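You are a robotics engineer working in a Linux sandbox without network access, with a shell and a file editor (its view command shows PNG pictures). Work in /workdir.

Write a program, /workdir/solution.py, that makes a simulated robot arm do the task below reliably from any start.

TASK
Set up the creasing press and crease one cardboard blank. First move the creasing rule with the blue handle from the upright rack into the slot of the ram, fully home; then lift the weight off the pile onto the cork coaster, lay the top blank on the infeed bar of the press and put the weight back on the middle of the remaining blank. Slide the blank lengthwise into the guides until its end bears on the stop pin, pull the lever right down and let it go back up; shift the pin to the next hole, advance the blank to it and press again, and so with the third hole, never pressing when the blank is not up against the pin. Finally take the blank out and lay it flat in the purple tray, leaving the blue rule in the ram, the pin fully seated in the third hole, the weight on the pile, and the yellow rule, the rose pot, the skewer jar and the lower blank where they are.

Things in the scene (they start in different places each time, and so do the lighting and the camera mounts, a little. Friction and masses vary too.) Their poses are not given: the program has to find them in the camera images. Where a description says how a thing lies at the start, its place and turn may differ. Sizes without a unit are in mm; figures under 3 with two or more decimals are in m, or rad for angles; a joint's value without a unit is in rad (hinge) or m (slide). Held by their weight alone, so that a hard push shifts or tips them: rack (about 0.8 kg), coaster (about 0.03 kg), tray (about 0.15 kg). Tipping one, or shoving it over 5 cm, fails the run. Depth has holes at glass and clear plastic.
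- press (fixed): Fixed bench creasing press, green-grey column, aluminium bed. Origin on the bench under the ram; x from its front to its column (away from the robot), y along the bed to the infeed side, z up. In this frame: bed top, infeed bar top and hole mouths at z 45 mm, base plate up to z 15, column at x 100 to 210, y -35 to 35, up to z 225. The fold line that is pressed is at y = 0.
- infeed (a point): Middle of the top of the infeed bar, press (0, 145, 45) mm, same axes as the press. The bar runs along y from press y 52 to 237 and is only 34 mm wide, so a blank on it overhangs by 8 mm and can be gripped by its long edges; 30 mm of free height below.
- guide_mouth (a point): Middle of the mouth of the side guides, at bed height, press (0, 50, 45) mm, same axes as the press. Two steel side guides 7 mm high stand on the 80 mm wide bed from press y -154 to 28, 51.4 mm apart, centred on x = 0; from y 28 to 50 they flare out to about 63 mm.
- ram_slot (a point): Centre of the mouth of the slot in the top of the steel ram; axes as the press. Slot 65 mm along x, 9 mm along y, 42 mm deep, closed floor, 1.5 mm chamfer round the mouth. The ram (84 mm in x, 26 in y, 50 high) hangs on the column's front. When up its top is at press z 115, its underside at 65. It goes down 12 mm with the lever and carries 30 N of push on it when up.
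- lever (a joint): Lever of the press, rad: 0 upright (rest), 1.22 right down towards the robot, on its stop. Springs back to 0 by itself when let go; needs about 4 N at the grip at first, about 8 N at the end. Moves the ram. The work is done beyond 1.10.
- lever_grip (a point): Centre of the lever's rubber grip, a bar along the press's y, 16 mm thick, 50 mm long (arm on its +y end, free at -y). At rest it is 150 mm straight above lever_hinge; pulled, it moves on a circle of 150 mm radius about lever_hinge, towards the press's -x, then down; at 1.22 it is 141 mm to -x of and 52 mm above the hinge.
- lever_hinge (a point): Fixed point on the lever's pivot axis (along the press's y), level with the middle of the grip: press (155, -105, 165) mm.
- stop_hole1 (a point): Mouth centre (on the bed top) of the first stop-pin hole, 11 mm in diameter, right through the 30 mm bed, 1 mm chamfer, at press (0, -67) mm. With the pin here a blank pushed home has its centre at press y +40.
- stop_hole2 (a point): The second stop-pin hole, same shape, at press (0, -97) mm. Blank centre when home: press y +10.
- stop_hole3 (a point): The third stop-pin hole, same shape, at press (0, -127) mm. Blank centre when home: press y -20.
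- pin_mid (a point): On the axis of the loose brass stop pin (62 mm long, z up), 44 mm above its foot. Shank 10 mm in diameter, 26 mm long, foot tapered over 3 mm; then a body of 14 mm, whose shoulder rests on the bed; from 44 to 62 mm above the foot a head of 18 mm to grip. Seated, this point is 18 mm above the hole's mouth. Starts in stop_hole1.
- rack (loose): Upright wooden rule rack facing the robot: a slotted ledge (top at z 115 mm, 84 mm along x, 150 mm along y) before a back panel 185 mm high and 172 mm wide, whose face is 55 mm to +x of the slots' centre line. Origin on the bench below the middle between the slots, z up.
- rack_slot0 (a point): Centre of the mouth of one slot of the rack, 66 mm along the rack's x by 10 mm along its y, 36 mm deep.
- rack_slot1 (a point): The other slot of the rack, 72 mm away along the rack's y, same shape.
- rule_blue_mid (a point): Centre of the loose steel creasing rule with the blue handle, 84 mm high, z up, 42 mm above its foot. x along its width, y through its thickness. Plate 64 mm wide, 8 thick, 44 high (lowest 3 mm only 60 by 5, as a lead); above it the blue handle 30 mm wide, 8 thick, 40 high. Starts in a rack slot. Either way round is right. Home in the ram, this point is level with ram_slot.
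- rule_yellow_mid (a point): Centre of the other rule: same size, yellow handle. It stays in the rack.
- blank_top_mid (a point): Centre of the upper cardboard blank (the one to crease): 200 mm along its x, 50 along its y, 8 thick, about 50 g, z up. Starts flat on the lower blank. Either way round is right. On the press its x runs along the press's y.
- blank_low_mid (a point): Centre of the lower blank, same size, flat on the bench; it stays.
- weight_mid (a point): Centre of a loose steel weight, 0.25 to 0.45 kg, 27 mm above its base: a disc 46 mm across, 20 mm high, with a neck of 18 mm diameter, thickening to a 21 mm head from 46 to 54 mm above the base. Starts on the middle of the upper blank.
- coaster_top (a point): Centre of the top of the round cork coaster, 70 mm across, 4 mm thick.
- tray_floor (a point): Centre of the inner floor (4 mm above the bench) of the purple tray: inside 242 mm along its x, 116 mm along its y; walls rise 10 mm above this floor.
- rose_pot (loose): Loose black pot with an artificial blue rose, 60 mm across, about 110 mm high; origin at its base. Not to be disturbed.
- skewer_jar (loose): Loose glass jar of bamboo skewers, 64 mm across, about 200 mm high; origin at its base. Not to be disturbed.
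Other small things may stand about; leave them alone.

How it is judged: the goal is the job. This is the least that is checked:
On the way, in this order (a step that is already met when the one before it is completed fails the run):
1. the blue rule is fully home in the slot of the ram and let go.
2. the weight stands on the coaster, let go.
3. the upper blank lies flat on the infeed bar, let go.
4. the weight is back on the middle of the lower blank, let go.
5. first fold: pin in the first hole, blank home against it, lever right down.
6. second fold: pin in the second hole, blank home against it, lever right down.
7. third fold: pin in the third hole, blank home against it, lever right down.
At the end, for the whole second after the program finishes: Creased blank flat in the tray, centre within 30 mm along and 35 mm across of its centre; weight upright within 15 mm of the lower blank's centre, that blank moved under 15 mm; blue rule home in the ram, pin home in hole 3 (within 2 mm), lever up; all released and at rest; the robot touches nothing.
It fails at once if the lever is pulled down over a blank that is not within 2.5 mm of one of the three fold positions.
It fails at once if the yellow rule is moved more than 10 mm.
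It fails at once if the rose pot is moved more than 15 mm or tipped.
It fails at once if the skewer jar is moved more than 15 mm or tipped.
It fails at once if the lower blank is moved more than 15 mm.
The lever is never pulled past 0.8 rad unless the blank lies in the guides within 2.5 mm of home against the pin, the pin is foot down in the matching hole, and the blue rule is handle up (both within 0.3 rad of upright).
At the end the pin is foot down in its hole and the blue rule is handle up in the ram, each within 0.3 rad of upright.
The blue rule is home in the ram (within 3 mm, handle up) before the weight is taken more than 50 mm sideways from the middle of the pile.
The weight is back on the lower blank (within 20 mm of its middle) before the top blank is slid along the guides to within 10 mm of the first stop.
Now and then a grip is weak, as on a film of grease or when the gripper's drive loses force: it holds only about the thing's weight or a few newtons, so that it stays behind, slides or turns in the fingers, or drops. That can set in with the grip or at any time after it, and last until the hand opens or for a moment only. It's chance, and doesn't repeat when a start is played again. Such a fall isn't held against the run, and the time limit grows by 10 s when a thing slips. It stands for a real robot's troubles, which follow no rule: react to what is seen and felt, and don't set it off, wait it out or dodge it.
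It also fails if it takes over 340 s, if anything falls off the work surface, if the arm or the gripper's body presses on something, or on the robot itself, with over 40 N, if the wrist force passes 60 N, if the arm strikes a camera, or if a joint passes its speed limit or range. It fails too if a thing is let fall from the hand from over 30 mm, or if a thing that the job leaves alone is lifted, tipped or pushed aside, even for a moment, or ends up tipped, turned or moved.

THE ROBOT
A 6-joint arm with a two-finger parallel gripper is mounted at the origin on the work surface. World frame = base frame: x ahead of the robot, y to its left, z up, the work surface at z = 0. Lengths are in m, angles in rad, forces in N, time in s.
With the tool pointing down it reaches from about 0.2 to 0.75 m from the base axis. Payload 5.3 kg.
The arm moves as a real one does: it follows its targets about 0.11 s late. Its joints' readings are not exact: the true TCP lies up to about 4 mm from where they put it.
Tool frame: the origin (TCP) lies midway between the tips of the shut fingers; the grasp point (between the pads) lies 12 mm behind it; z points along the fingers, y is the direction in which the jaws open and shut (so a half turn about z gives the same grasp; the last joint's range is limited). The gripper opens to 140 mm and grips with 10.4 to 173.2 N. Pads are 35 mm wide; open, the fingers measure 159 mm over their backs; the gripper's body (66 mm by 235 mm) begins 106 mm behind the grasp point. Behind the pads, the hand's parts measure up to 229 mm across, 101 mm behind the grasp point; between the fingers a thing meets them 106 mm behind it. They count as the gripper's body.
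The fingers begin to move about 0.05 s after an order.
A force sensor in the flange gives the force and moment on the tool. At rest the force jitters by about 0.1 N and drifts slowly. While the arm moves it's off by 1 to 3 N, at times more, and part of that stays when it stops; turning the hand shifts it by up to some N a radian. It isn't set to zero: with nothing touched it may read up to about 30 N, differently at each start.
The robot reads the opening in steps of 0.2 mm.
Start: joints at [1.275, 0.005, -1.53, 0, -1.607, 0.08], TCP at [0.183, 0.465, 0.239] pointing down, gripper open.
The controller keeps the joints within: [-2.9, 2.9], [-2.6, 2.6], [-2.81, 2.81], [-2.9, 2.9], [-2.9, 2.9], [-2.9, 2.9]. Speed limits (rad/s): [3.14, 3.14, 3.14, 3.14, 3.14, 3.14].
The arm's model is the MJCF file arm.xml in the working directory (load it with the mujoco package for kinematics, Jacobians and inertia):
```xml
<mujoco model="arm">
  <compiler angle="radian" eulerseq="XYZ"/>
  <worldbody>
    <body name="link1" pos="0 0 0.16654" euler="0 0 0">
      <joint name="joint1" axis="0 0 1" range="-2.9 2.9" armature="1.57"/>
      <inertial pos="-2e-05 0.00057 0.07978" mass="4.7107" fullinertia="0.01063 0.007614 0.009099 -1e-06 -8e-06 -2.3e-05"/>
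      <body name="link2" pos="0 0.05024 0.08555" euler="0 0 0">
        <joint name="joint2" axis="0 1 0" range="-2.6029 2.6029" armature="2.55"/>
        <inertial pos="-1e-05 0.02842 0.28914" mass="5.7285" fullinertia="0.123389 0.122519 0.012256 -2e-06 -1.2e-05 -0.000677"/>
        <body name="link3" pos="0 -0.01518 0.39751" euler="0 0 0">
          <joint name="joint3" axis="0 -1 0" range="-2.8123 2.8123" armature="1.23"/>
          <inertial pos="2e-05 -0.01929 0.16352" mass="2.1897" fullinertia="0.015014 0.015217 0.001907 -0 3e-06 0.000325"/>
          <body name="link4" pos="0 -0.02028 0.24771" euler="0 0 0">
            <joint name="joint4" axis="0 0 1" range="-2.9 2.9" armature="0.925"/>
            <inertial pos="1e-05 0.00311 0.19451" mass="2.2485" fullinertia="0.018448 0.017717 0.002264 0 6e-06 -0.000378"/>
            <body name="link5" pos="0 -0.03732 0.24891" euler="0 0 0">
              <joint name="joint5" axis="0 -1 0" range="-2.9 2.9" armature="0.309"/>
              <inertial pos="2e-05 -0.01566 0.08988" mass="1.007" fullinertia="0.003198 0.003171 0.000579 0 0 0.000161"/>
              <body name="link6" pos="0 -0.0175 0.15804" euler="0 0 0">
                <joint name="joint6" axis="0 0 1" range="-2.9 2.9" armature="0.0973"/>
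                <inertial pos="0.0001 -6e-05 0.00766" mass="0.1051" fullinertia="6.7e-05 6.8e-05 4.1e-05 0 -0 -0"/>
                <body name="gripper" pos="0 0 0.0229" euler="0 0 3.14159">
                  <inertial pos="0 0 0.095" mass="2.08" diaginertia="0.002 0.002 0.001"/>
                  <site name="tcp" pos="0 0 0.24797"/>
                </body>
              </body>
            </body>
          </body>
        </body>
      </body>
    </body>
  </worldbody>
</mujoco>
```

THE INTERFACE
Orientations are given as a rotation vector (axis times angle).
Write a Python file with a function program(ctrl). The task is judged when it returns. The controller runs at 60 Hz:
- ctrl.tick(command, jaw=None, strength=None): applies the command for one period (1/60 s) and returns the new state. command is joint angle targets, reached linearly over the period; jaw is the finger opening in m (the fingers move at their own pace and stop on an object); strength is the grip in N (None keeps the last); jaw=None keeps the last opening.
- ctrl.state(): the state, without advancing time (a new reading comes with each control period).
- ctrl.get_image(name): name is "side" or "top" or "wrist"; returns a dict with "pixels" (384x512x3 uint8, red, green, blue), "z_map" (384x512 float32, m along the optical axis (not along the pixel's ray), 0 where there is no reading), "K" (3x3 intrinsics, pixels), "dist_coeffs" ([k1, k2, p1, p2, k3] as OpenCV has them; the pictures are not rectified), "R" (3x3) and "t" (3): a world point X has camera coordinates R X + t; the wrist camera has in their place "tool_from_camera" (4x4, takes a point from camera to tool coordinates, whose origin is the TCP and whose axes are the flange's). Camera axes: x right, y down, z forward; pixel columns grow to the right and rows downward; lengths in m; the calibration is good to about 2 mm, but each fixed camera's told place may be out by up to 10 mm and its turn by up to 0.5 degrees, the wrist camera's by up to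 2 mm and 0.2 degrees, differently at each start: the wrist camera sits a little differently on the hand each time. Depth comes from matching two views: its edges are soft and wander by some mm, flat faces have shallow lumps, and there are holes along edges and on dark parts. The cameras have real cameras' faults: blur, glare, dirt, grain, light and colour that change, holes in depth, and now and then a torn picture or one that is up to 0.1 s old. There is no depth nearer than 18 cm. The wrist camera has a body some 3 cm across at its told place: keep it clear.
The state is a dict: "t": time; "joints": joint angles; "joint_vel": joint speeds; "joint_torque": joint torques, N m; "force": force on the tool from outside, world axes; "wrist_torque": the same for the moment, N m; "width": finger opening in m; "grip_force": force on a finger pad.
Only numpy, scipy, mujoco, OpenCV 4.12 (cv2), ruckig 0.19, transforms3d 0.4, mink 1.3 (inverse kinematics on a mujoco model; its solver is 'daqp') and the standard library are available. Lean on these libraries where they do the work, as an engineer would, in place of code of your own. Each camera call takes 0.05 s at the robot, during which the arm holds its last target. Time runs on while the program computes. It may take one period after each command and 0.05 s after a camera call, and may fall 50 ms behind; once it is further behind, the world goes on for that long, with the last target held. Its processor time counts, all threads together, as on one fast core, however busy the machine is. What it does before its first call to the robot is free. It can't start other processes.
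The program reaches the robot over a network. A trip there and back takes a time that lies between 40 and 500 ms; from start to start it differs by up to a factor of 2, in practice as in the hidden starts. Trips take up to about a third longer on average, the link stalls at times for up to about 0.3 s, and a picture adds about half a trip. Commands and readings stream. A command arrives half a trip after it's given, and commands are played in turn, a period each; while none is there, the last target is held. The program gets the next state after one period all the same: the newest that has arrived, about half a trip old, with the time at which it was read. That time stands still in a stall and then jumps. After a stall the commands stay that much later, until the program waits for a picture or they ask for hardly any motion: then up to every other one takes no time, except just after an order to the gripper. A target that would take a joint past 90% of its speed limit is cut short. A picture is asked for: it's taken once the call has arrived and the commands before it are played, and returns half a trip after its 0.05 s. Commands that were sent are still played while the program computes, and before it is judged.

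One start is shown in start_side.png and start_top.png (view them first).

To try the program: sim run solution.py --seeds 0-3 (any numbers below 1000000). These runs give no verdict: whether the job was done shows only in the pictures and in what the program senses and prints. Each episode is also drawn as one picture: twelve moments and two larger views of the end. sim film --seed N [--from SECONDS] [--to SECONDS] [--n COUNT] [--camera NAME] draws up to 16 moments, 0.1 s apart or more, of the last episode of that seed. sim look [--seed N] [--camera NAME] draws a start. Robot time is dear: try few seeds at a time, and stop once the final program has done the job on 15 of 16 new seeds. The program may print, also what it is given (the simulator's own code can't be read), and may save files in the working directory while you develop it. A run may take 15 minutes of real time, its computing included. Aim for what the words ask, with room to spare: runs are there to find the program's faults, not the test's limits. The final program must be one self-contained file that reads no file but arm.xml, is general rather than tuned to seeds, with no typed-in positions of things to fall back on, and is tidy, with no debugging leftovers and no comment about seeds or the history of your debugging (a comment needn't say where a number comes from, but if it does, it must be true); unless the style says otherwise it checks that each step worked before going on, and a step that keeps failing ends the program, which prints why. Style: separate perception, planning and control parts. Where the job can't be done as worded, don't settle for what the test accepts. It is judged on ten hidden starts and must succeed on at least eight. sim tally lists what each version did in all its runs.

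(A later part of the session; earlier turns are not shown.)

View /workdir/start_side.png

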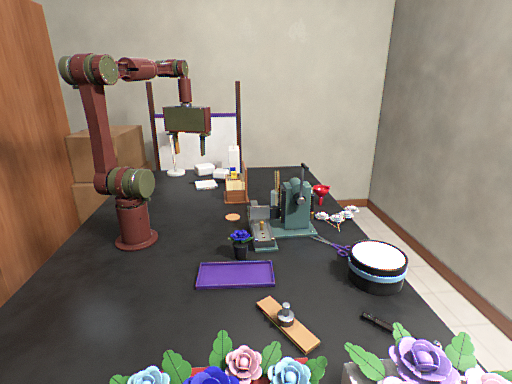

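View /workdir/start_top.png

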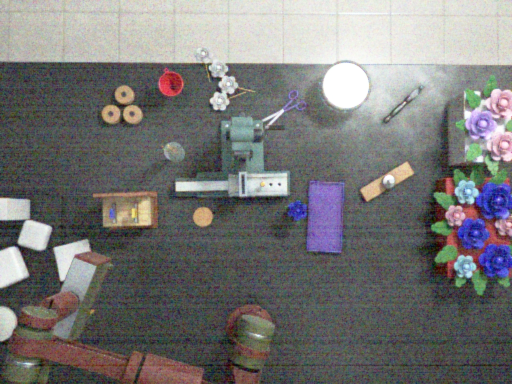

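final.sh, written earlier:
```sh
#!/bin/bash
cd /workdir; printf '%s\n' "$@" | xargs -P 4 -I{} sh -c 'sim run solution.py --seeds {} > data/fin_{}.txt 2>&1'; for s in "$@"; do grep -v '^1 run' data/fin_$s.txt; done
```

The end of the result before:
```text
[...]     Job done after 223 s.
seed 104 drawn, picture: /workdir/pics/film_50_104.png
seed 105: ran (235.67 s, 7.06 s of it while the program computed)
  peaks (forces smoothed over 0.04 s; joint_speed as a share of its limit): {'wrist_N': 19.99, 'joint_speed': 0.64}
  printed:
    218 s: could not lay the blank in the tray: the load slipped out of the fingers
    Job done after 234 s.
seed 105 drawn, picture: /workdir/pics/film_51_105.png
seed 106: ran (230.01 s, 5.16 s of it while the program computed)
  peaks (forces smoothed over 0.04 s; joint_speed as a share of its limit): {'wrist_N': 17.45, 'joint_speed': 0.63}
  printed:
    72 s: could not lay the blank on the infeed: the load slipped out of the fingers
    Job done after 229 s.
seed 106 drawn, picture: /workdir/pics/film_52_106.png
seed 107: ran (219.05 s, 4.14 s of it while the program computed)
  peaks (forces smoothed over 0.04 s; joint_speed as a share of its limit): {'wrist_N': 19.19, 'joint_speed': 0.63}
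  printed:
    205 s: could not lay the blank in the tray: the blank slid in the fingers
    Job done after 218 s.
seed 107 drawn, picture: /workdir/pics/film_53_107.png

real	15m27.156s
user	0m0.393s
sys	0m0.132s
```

```bash
cd /workdir && md5sum solution.py && cat dev/final.sh && python -c "
import cv2,numpy as np,glob
ims=[]
for s in range(100,108):
    f=sorted(glob.glob(f'pics/film_*_{s}.png'))[-1]
    im=cv2.imread(f); print(f,im.shape)
    ims.append(im[675:])
cv2.imwrite('pics/endA.png',np.vstack(ims[:4]));cv2.imwrite('pics/endB.png',np.vstack(ims[4:]))
"
```

View /workdir/pics/endA.png

View /workdir/pics/endB.png

```text
104fd36c55a8944bcc05910a263e25ce  solution.py
#!/bin/bash
cd /workdir; printf '%s\n' "$@" | xargs -P 4 -I{} sh -c 'sim run solution.py --seeds {} > data/fin_{}.txt 2>&1'; for s in "$@"; do grep -v '^1 run' data/fin_$s.txt; done
pics/film_48_100.png (1125, 1200, 3)
pics/film_49_101.png (1125, 1200, 3)
pics/film_46_102.png (1125, 1200, 3)
pics/film_47_103.png (1125, 1200, 3)
pics/film_50_104.png (1125, 1200, 3)
pics/film_51_105.png (1125, 1200, 3)
pics/film_52_106.png (1125, 1200, 3)
pics/film_53_107.png (1125, 1200, 3)
```

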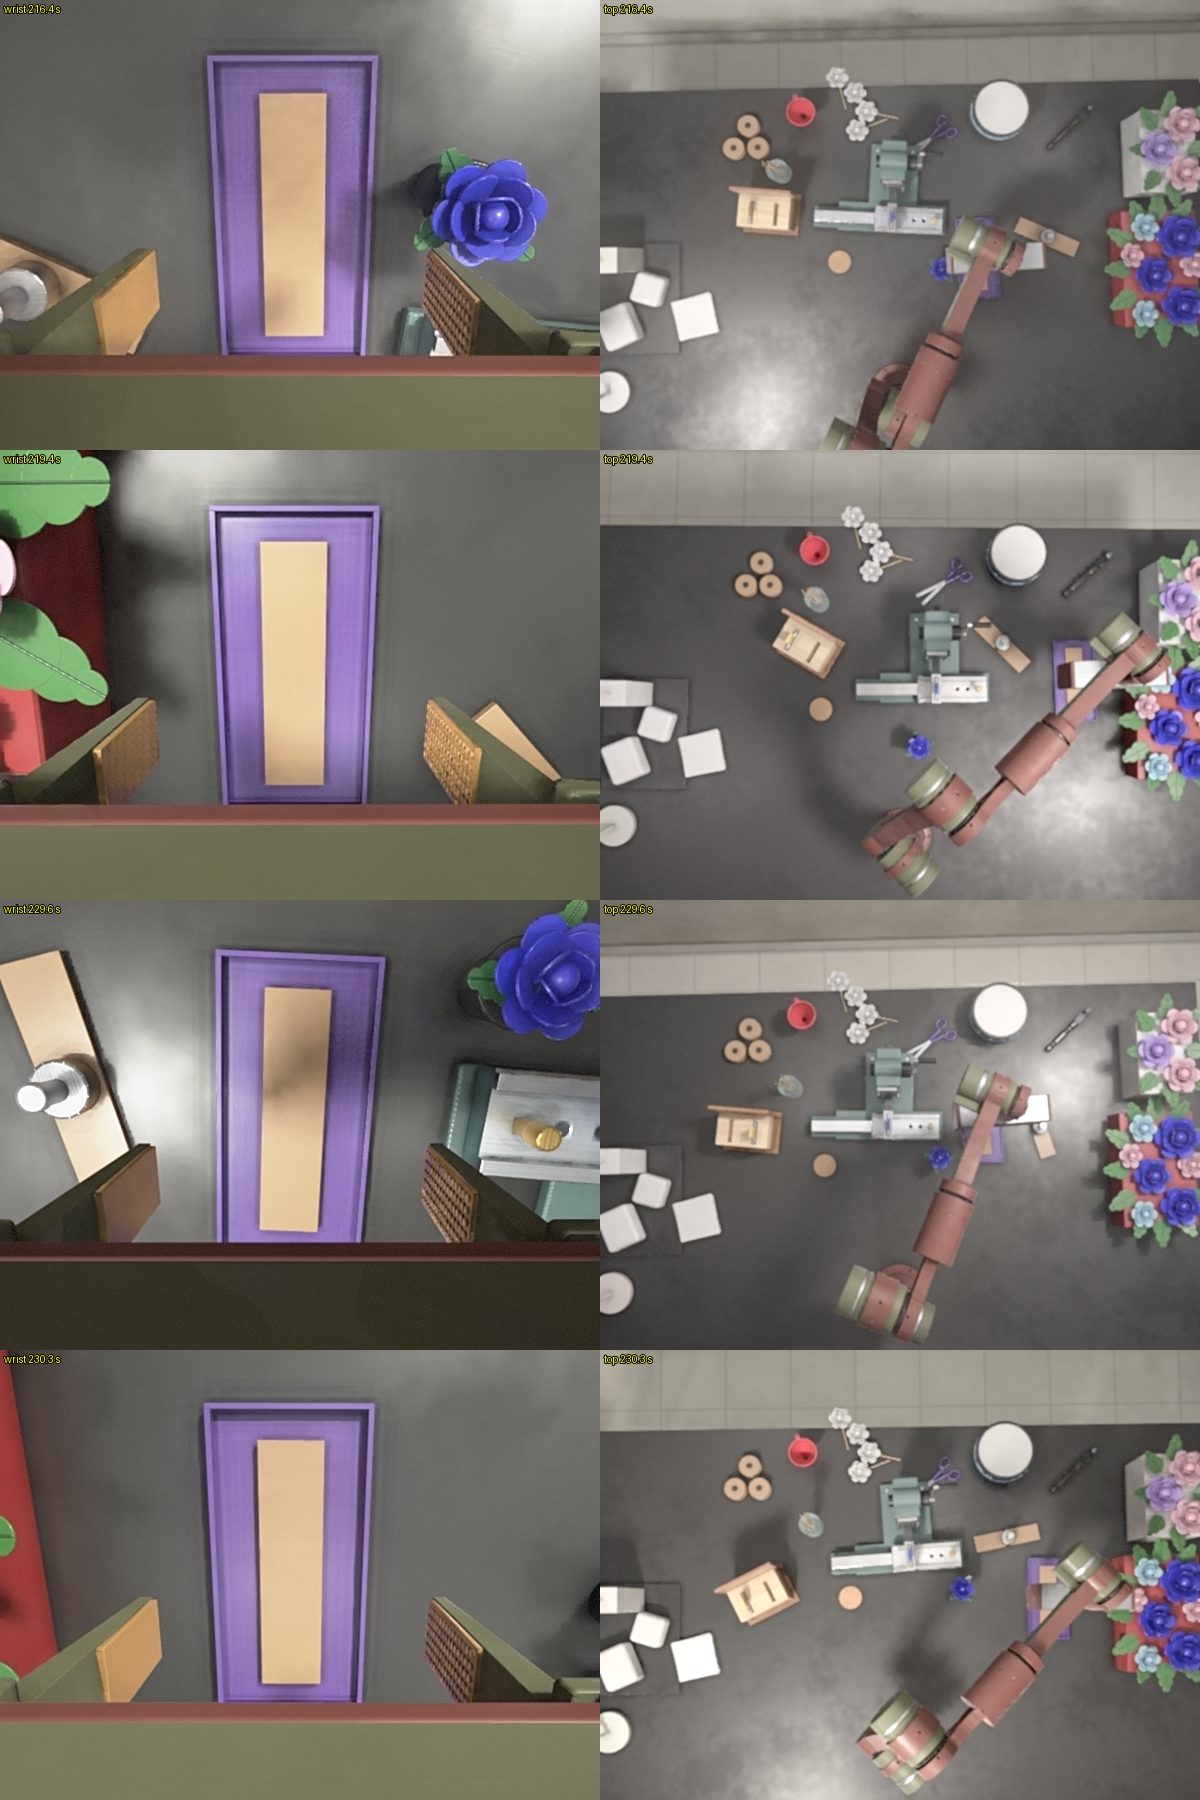

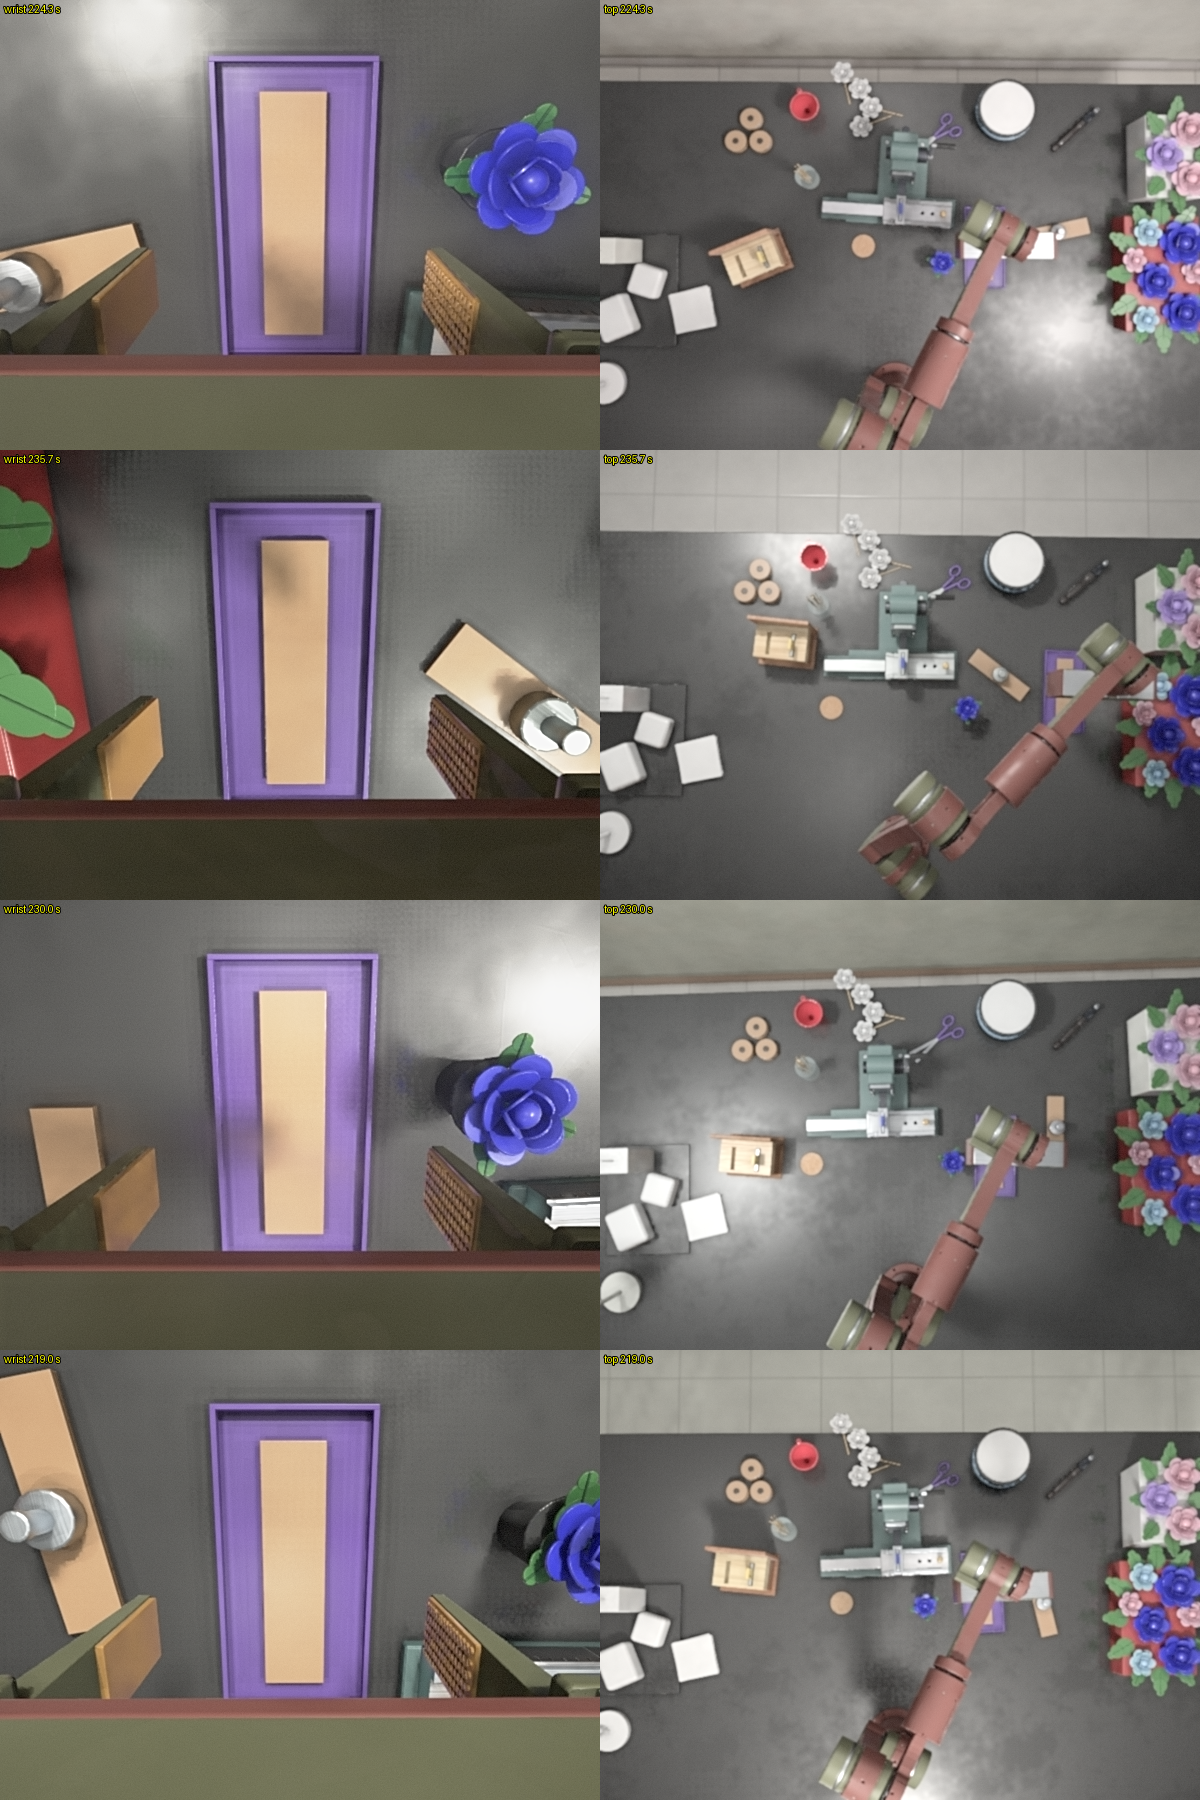

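```bash
cd /workdir && md5sum solution.py && ls data/fin_* && pgrep -fa "sim run"; ls data/fin_108.txt 2>/dev/null || dev/final.sh 108 109 110 111 112 113 114 115
```

```text
104fd36c55a8944bcc05910a263e25ce  solution.py
data/fin_100.txt
data/fin_101.txt
data/fin_102.txt
data/fin_103.txt
data/fin_104.txt
data/fin_105.txt
data/fin_106.txt
data/fin_107.txt
seed 108: ran (223.05 s, 4.23 s of it while the program computed)
  peaks (forces smoothed over 0.04 s; joint_speed as a share of its limit): {'wrist_N': 17.0, 'joint_speed': 0.64}
  printed:
    30 s: could not put the rule in the ram: the load slipped out of the fingers
    Job done after 222 s.
seed 108 drawn, picture: /workdir/pics/film_54_108.png
seed 109: ran (221.9 s, 4.26 s of it while the program computed)
  peaks (forces smoothed over 0.04 s; joint_speed as a share of its limit): {'wrist_N': 17.38, 'joint_speed': 0.64}
  printed:
    Job done after 220 s.
seed 109 drawn, picture: /workdir/pics/film_57_109.png
seed 110: ran (89.62 s, 3.17 s of it while the program computed)
  peaks (forces smoothed over 0.04 s; joint_speed as a share of its limit): {'wrist_N': 14.68, 'joint_speed': 0.64}
  printed:
    53 s: could not find the tray: the wrist camera does not show the tray
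    60 s: could not find the tray: the wrist camera does not show the tray
    67 s: could not find the tray: the wrist camera does not show the tray
    74 s: could not find the tray: the wrist camera does not show the tray
    81 s: could not find the tray: the wrist camera does not show the tray
    88 s: could not find the tray: the wrist camera does not show the tray
    Stopped: failed 6 times to find the tray.
seed 110 drawn, picture: /workdir/pics/film_56_110.png
seed 111: ran (235.01 s, 5.36 s of it while the program computed)
  peaks (forces smoothed over 0.04 s; joint_speed as a share of its limit): {'wrist_N': 17.61, 'joint_speed': 0.66}
  printed:
    30 s: could not put the rule in the ram: the load slipped out of the fingers
    100 s: could not put the weight back: the load slipped out of the fingers
    Job done after 234 s.
seed 111 drawn, picture: /workdir/pics/film_55_111.png
seed 112: ran (217.17 s, 5.89 s of it while the program computed)
  peaks (forces smoothed over 0.04 s; joint_speed as a share of its limit): {'wrist_N': 18.85, 'joint_speed': 0.64}
  printed:
    134 s: the stop pin has moved 4 mm in the hand
    Job done after 216 s.
seed 112 drawn, picture: /workdir/pics/film_58_112.png
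seed 113: ran (226.29 s, 4.18 s of it while the program computed)
  peaks (forces smoothed over 0.04 s; joint_speed as a share of its limit): {'wrist_N': 19.5, 'joint_speed': 0.65}
  printed:
    Job done after 225 s.
seed 113 drawn, picture: /workdir/pics/film_59_113.png
seed 114: ran (226.4 s, 4.21 s of it while the program computed)
  peaks (forces smoothed over 0.04 s; joint_speed as a share of its limit): {'wrist_N': 18.73, 'joint_speed': 0.64}
  printed:
    Job done after 225 s.
seed 114 drawn, picture: /workdir/pics/film_60_114.png
seed 115: ran (223.93 s, 5.08 s of it while the program computed)
  peaks (forces smoothed over 0.04 s; joint_speed as a share of its limit): {'wrist_N': 20.2, 'joint_speed': 0.64}
  printed:
    217 s: the top blank has moved 3 mm in the hand
    Job done after 223 s.
seed 115 drawn, picture: /workdir/pics/film_61_115.png
```

```bash
cd /workdir && python -c "
import cv2,numpy as np,glob
ims=[]
for s in (108,109,111,112,113,114,115):
    f=sorted(glob.glob(f'pics/film_*_{s}.png'))[-1]
    ims.append(cv2.imread(f)[675:])
cv2.imwrite('pics/endA.png',np.vstack(ims[:4]));cv2.imwrite('pics/endB.png',np.vstack(ims[4:]))
"; grep -n -i "tray" solution.py; sim tally
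```

View /workdir/pics/endA.png

View /workdir/pics/endB.png

View /workdir/pics/film_56_110.png

```text
275:TRAY = [Box(-124, 124, -61, 61, 0, 4),
278:TRAY_OUTLINE = rectangle(124.5, 61.5, 14, 5)
427:    def tray(self):
430:        frame = self._match("tray", lambda box: [
434:        return self._claim(frame, TRAY, 12)
1541:                 ("find the tray", self.find_tray),
1548:                 ("lay the blank in the tray", self.deliver_blank)]
1573:                 "tray": (overview.tray(), TRAY), "jar": (overview.jar(), JAR)}
1644:    def find_tray(self):
1645:        frame, _ = self.measure("tray", self.scene.poses["tray"], TRAY_OUTLINE, 180,
1647:        self.scene.put("tray", frame, TRAY)
1680:        self.transfer(BLANK, self.scene.poses["tray"] @ shift(z=4), 4, 15)
versions 1-23: 34 runs
version 24, dev/run_7.py: 1 runs, on seeds 7; peak wrist force 15 N, highest fall 57 mm, largest shift of a thing to be left alone 0 mm
version 25, dev/run_13.py: 1 runs, on seeds 13; peak wrist force 26 N, highest fall 0 mm, largest shift of a thing to be left alone 0 mm
version 26, dev/run_12.py: 1 runs, on seeds 12; peak wrist force 20 N, highest fall 0 mm, largest shift of a thing to be left alone 0 mm
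version 27, dev/run_7.py: 1 runs, on seeds 7; peak wrist force 63 N, highest fall 52 mm, largest shift of a thing to be left alone 21 mm
version 28, dev/run_14.py: 1 runs, on seeds 14; peak wrist force 20 N, highest fall 76 mm, largest shift of a thing to be left alone 0 mm
version 29, dev/run_16.py: 1 runs, on seeds 16; peak wrist force 18 N, highest fall 0 mm, largest shift of a thing to be left alone 0 mm
version 30, dev/run_15.py: 1 runs, on seeds 15; peak wrist force 18 N, highest fall 0 mm, largest shift of a thing to be left alone 0 mm
version 31, dev/run_7.py: 1 runs, on seeds 7; peak wrist force 12 N, highest fall 52 mm, largest shift of a thing to be left alone 0 mm
version 32, dev/run_17.py: 1 runs, on seeds 17; peak wrist force 18 N, highest fall 0 mm, largest shift of a thing to be left alone 0 mm
version 33, dev/run_18.py: 1 runs, on seeds 18; peak wrist force 17 N, highest fall 0 mm, largest shift of a thing to be left alone 0 mm
version 34, dev/run_11.py: 1 runs, on seeds 11; peak wrist force 16 N, highest fall 131 mm, largest shift of a thing to be left alone 0 mm
version 35, solution.py as it stands: 16 runs, on seeds 100-115; peak wrist force 22 N, highest fall 0 mm, largest shift of a thing to be left alone 0 mm
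```

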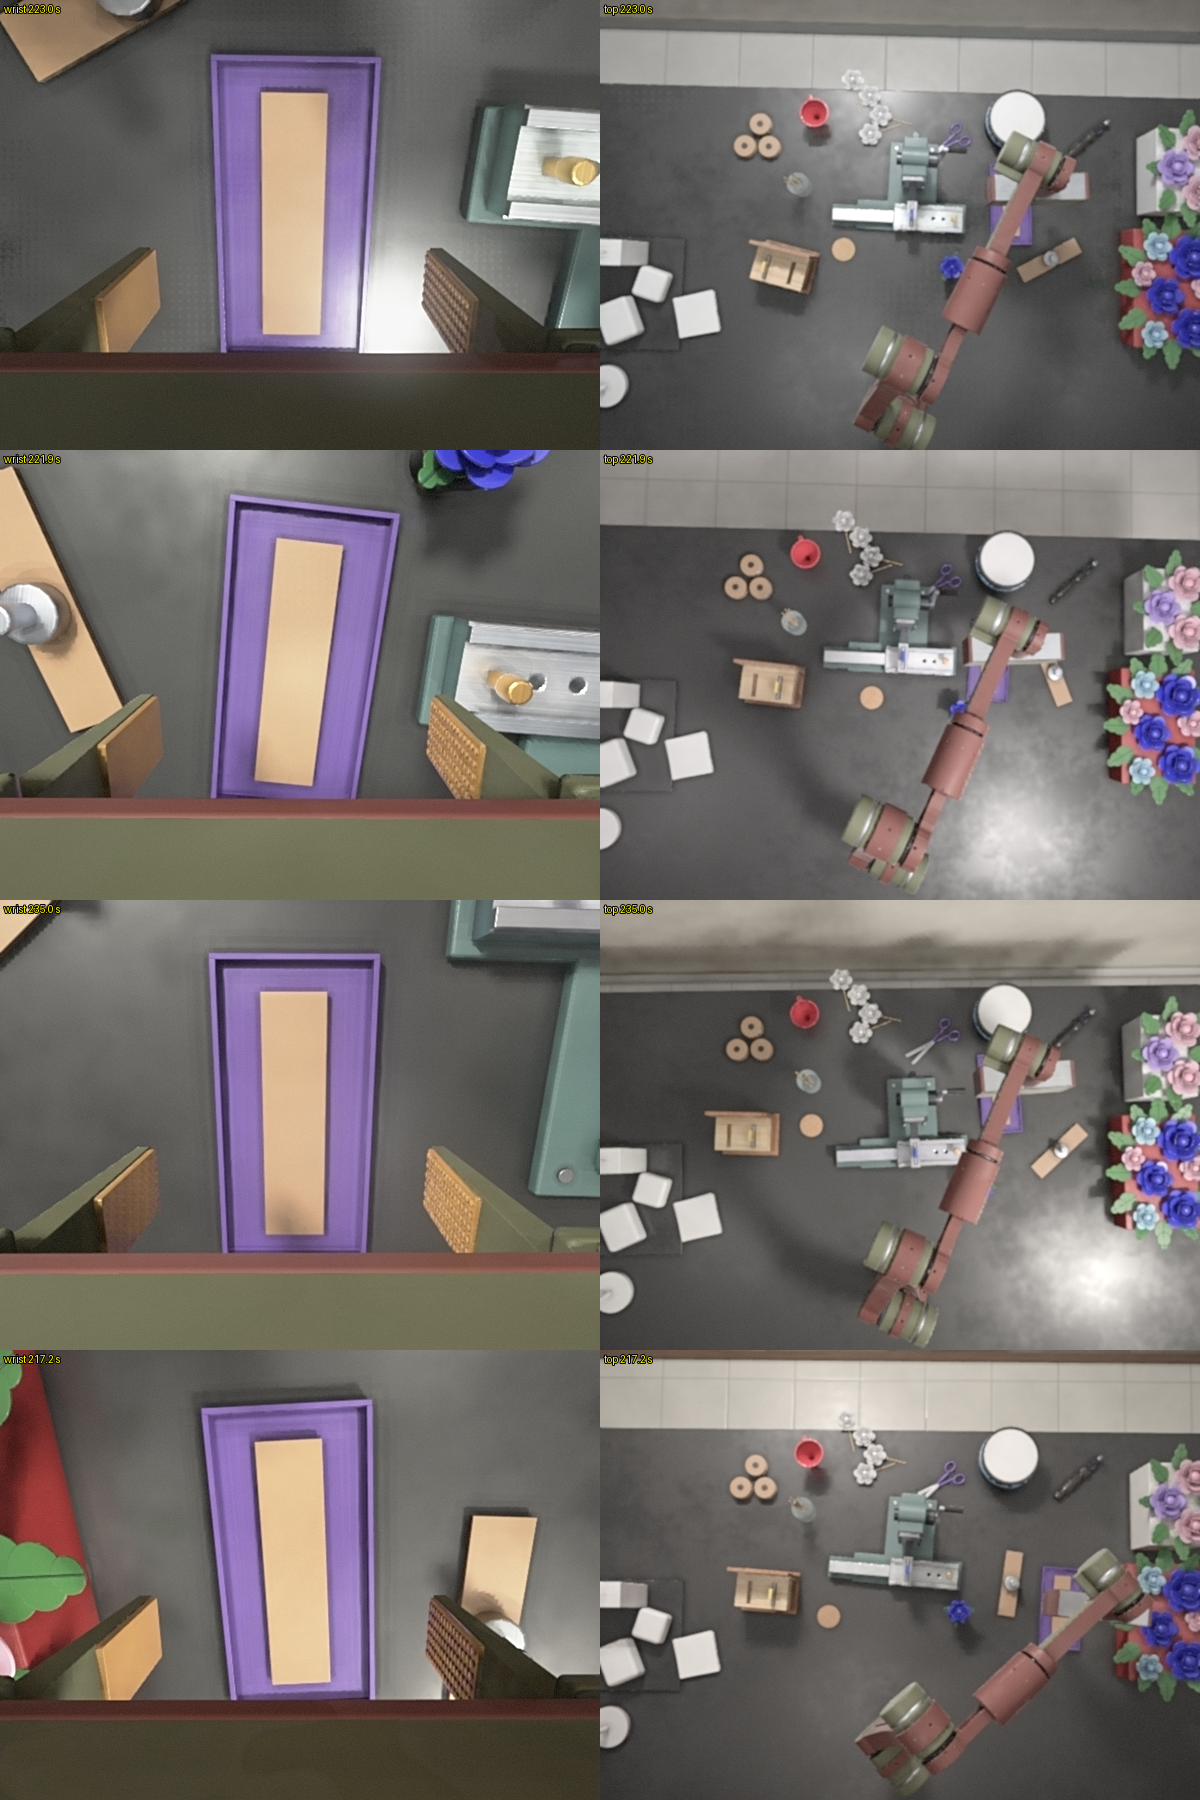

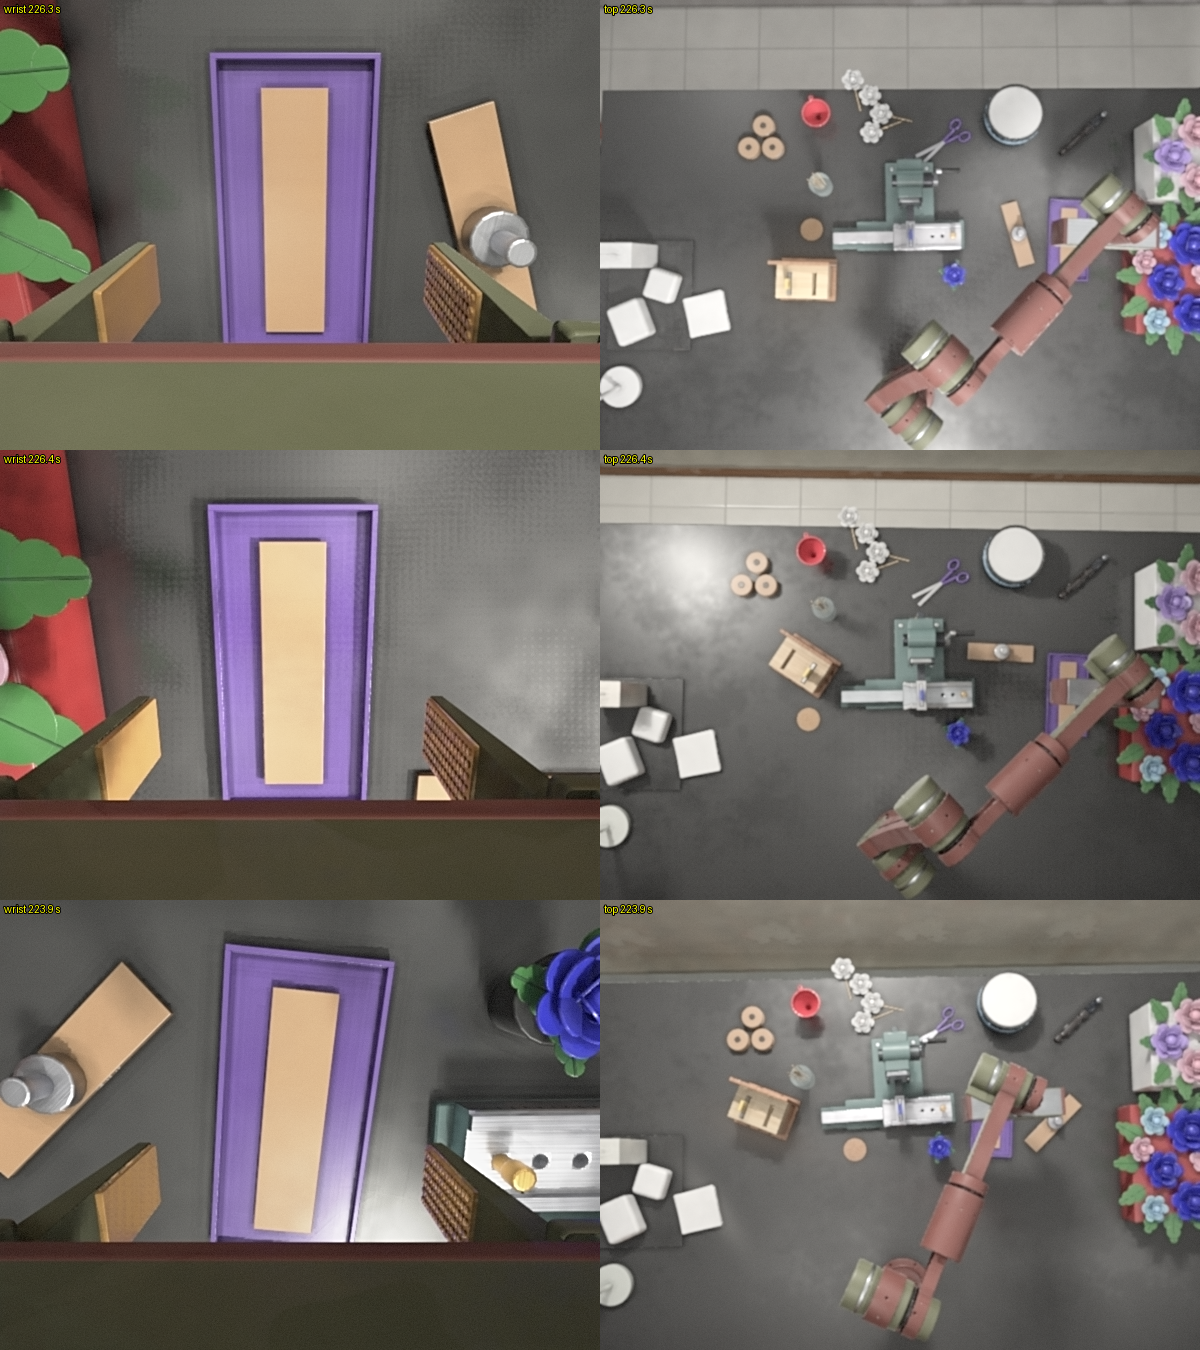

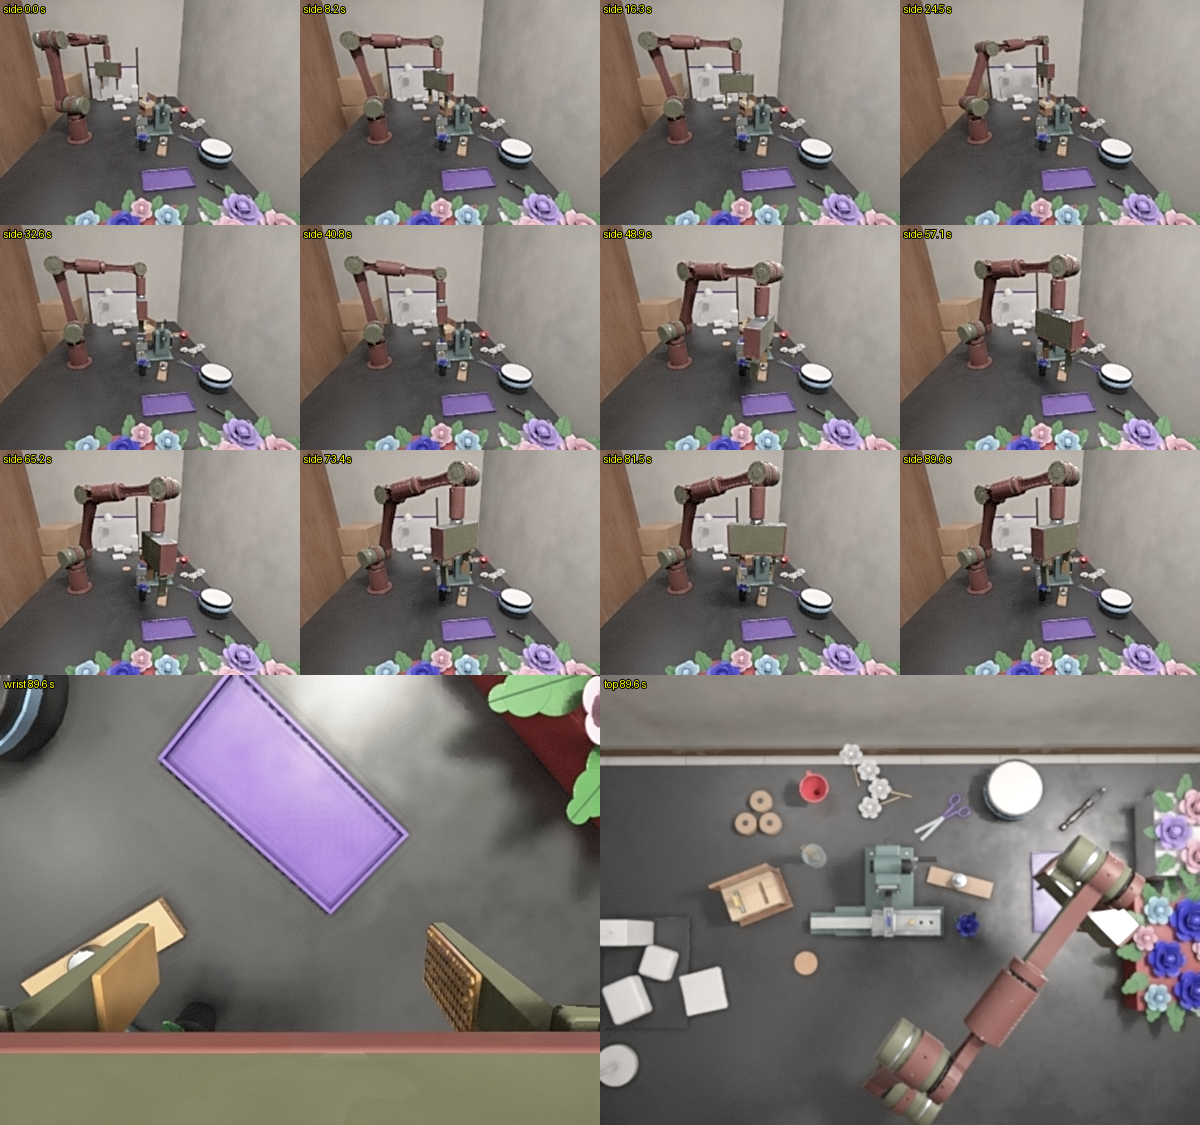

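```bash
cd /workdir && sed -n 425,436p solution.py; sed -n 1642,1648p solution.py; sim film --seed 110 --from 0 --to 0.4 --n 2 --camera top | tee /tmp/o.txt; cp $(grep -o '/workdir/[^ ]*png' /tmp/o.txt | tail -1) pics/m.png; md5sum solution.py; grep -n -i -E "seed|debug|todo|open\(|imwrite|pickle" solution.py; grep -h -E "slip|moved|slid|Job done|Stopped" data/fin_10[0-7].txt
```

View /workdir/pics/m.png

```text
        return self._claim(frame, [Box(-100, 100, -25, 25, 0, 16), Cylinder(23, 0, 70)], 12)

    def tray(self):
        purple = np.minimum((self.red - self.green) / 10, (self.blue - self.green) / 25)
        purple = np.clip(purple, 0, 1) * self._band(-10, 25)
        frame = self._match("tray", lambda box: [
            (1.0, purple, box(-124, 124, -61, 61)),
            (-1.0, purple, box(-140, 140, -77, 77) & ~box(-126, 126, -63, 63))],
            np.arange(-90, 90, 4), 165, 0.3)
        return self._claim(frame, TRAY, 12)

    def coasters(self):
        self.scene.put("coaster", frame, COASTER)

    def find_tray(self):
        frame, _ = self.measure("tray", self.scene.poses["tray"], TRAY_OUTLINE, 180,
                                least=0.3, step=6.0)
        self.scene.put("tray", frame, TRAY)

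picture: /workdir/pics/part_5_110.png
104fd36c55a8944bcc05910a263e25ce  solution.py
    Job done after 215 s.
    Job done after 218 s.
    Job done after 228 s.
    Job done after 229 s.
    Job done after 223 s.
    218 s: could not lay the blank in the tray: the load slipped out of the fingers
    Job done after 234 s.
    72 s: could not lay the blank on the infeed: the load slipped out of the fingers
    Job done after 229 s.
    205 s: could not lay the blank in the tray: the blank slid in the fingers
    Job done after 218 s.
```

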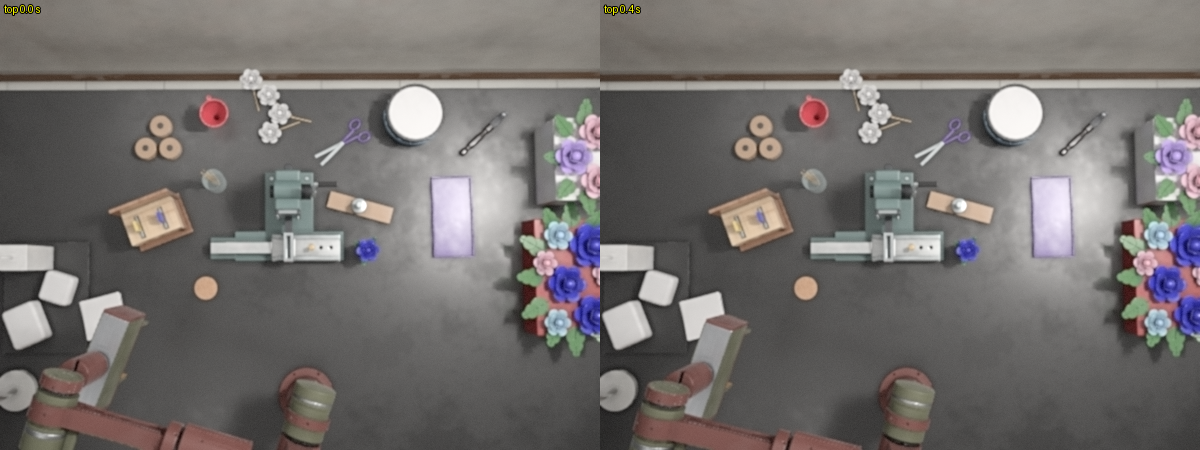

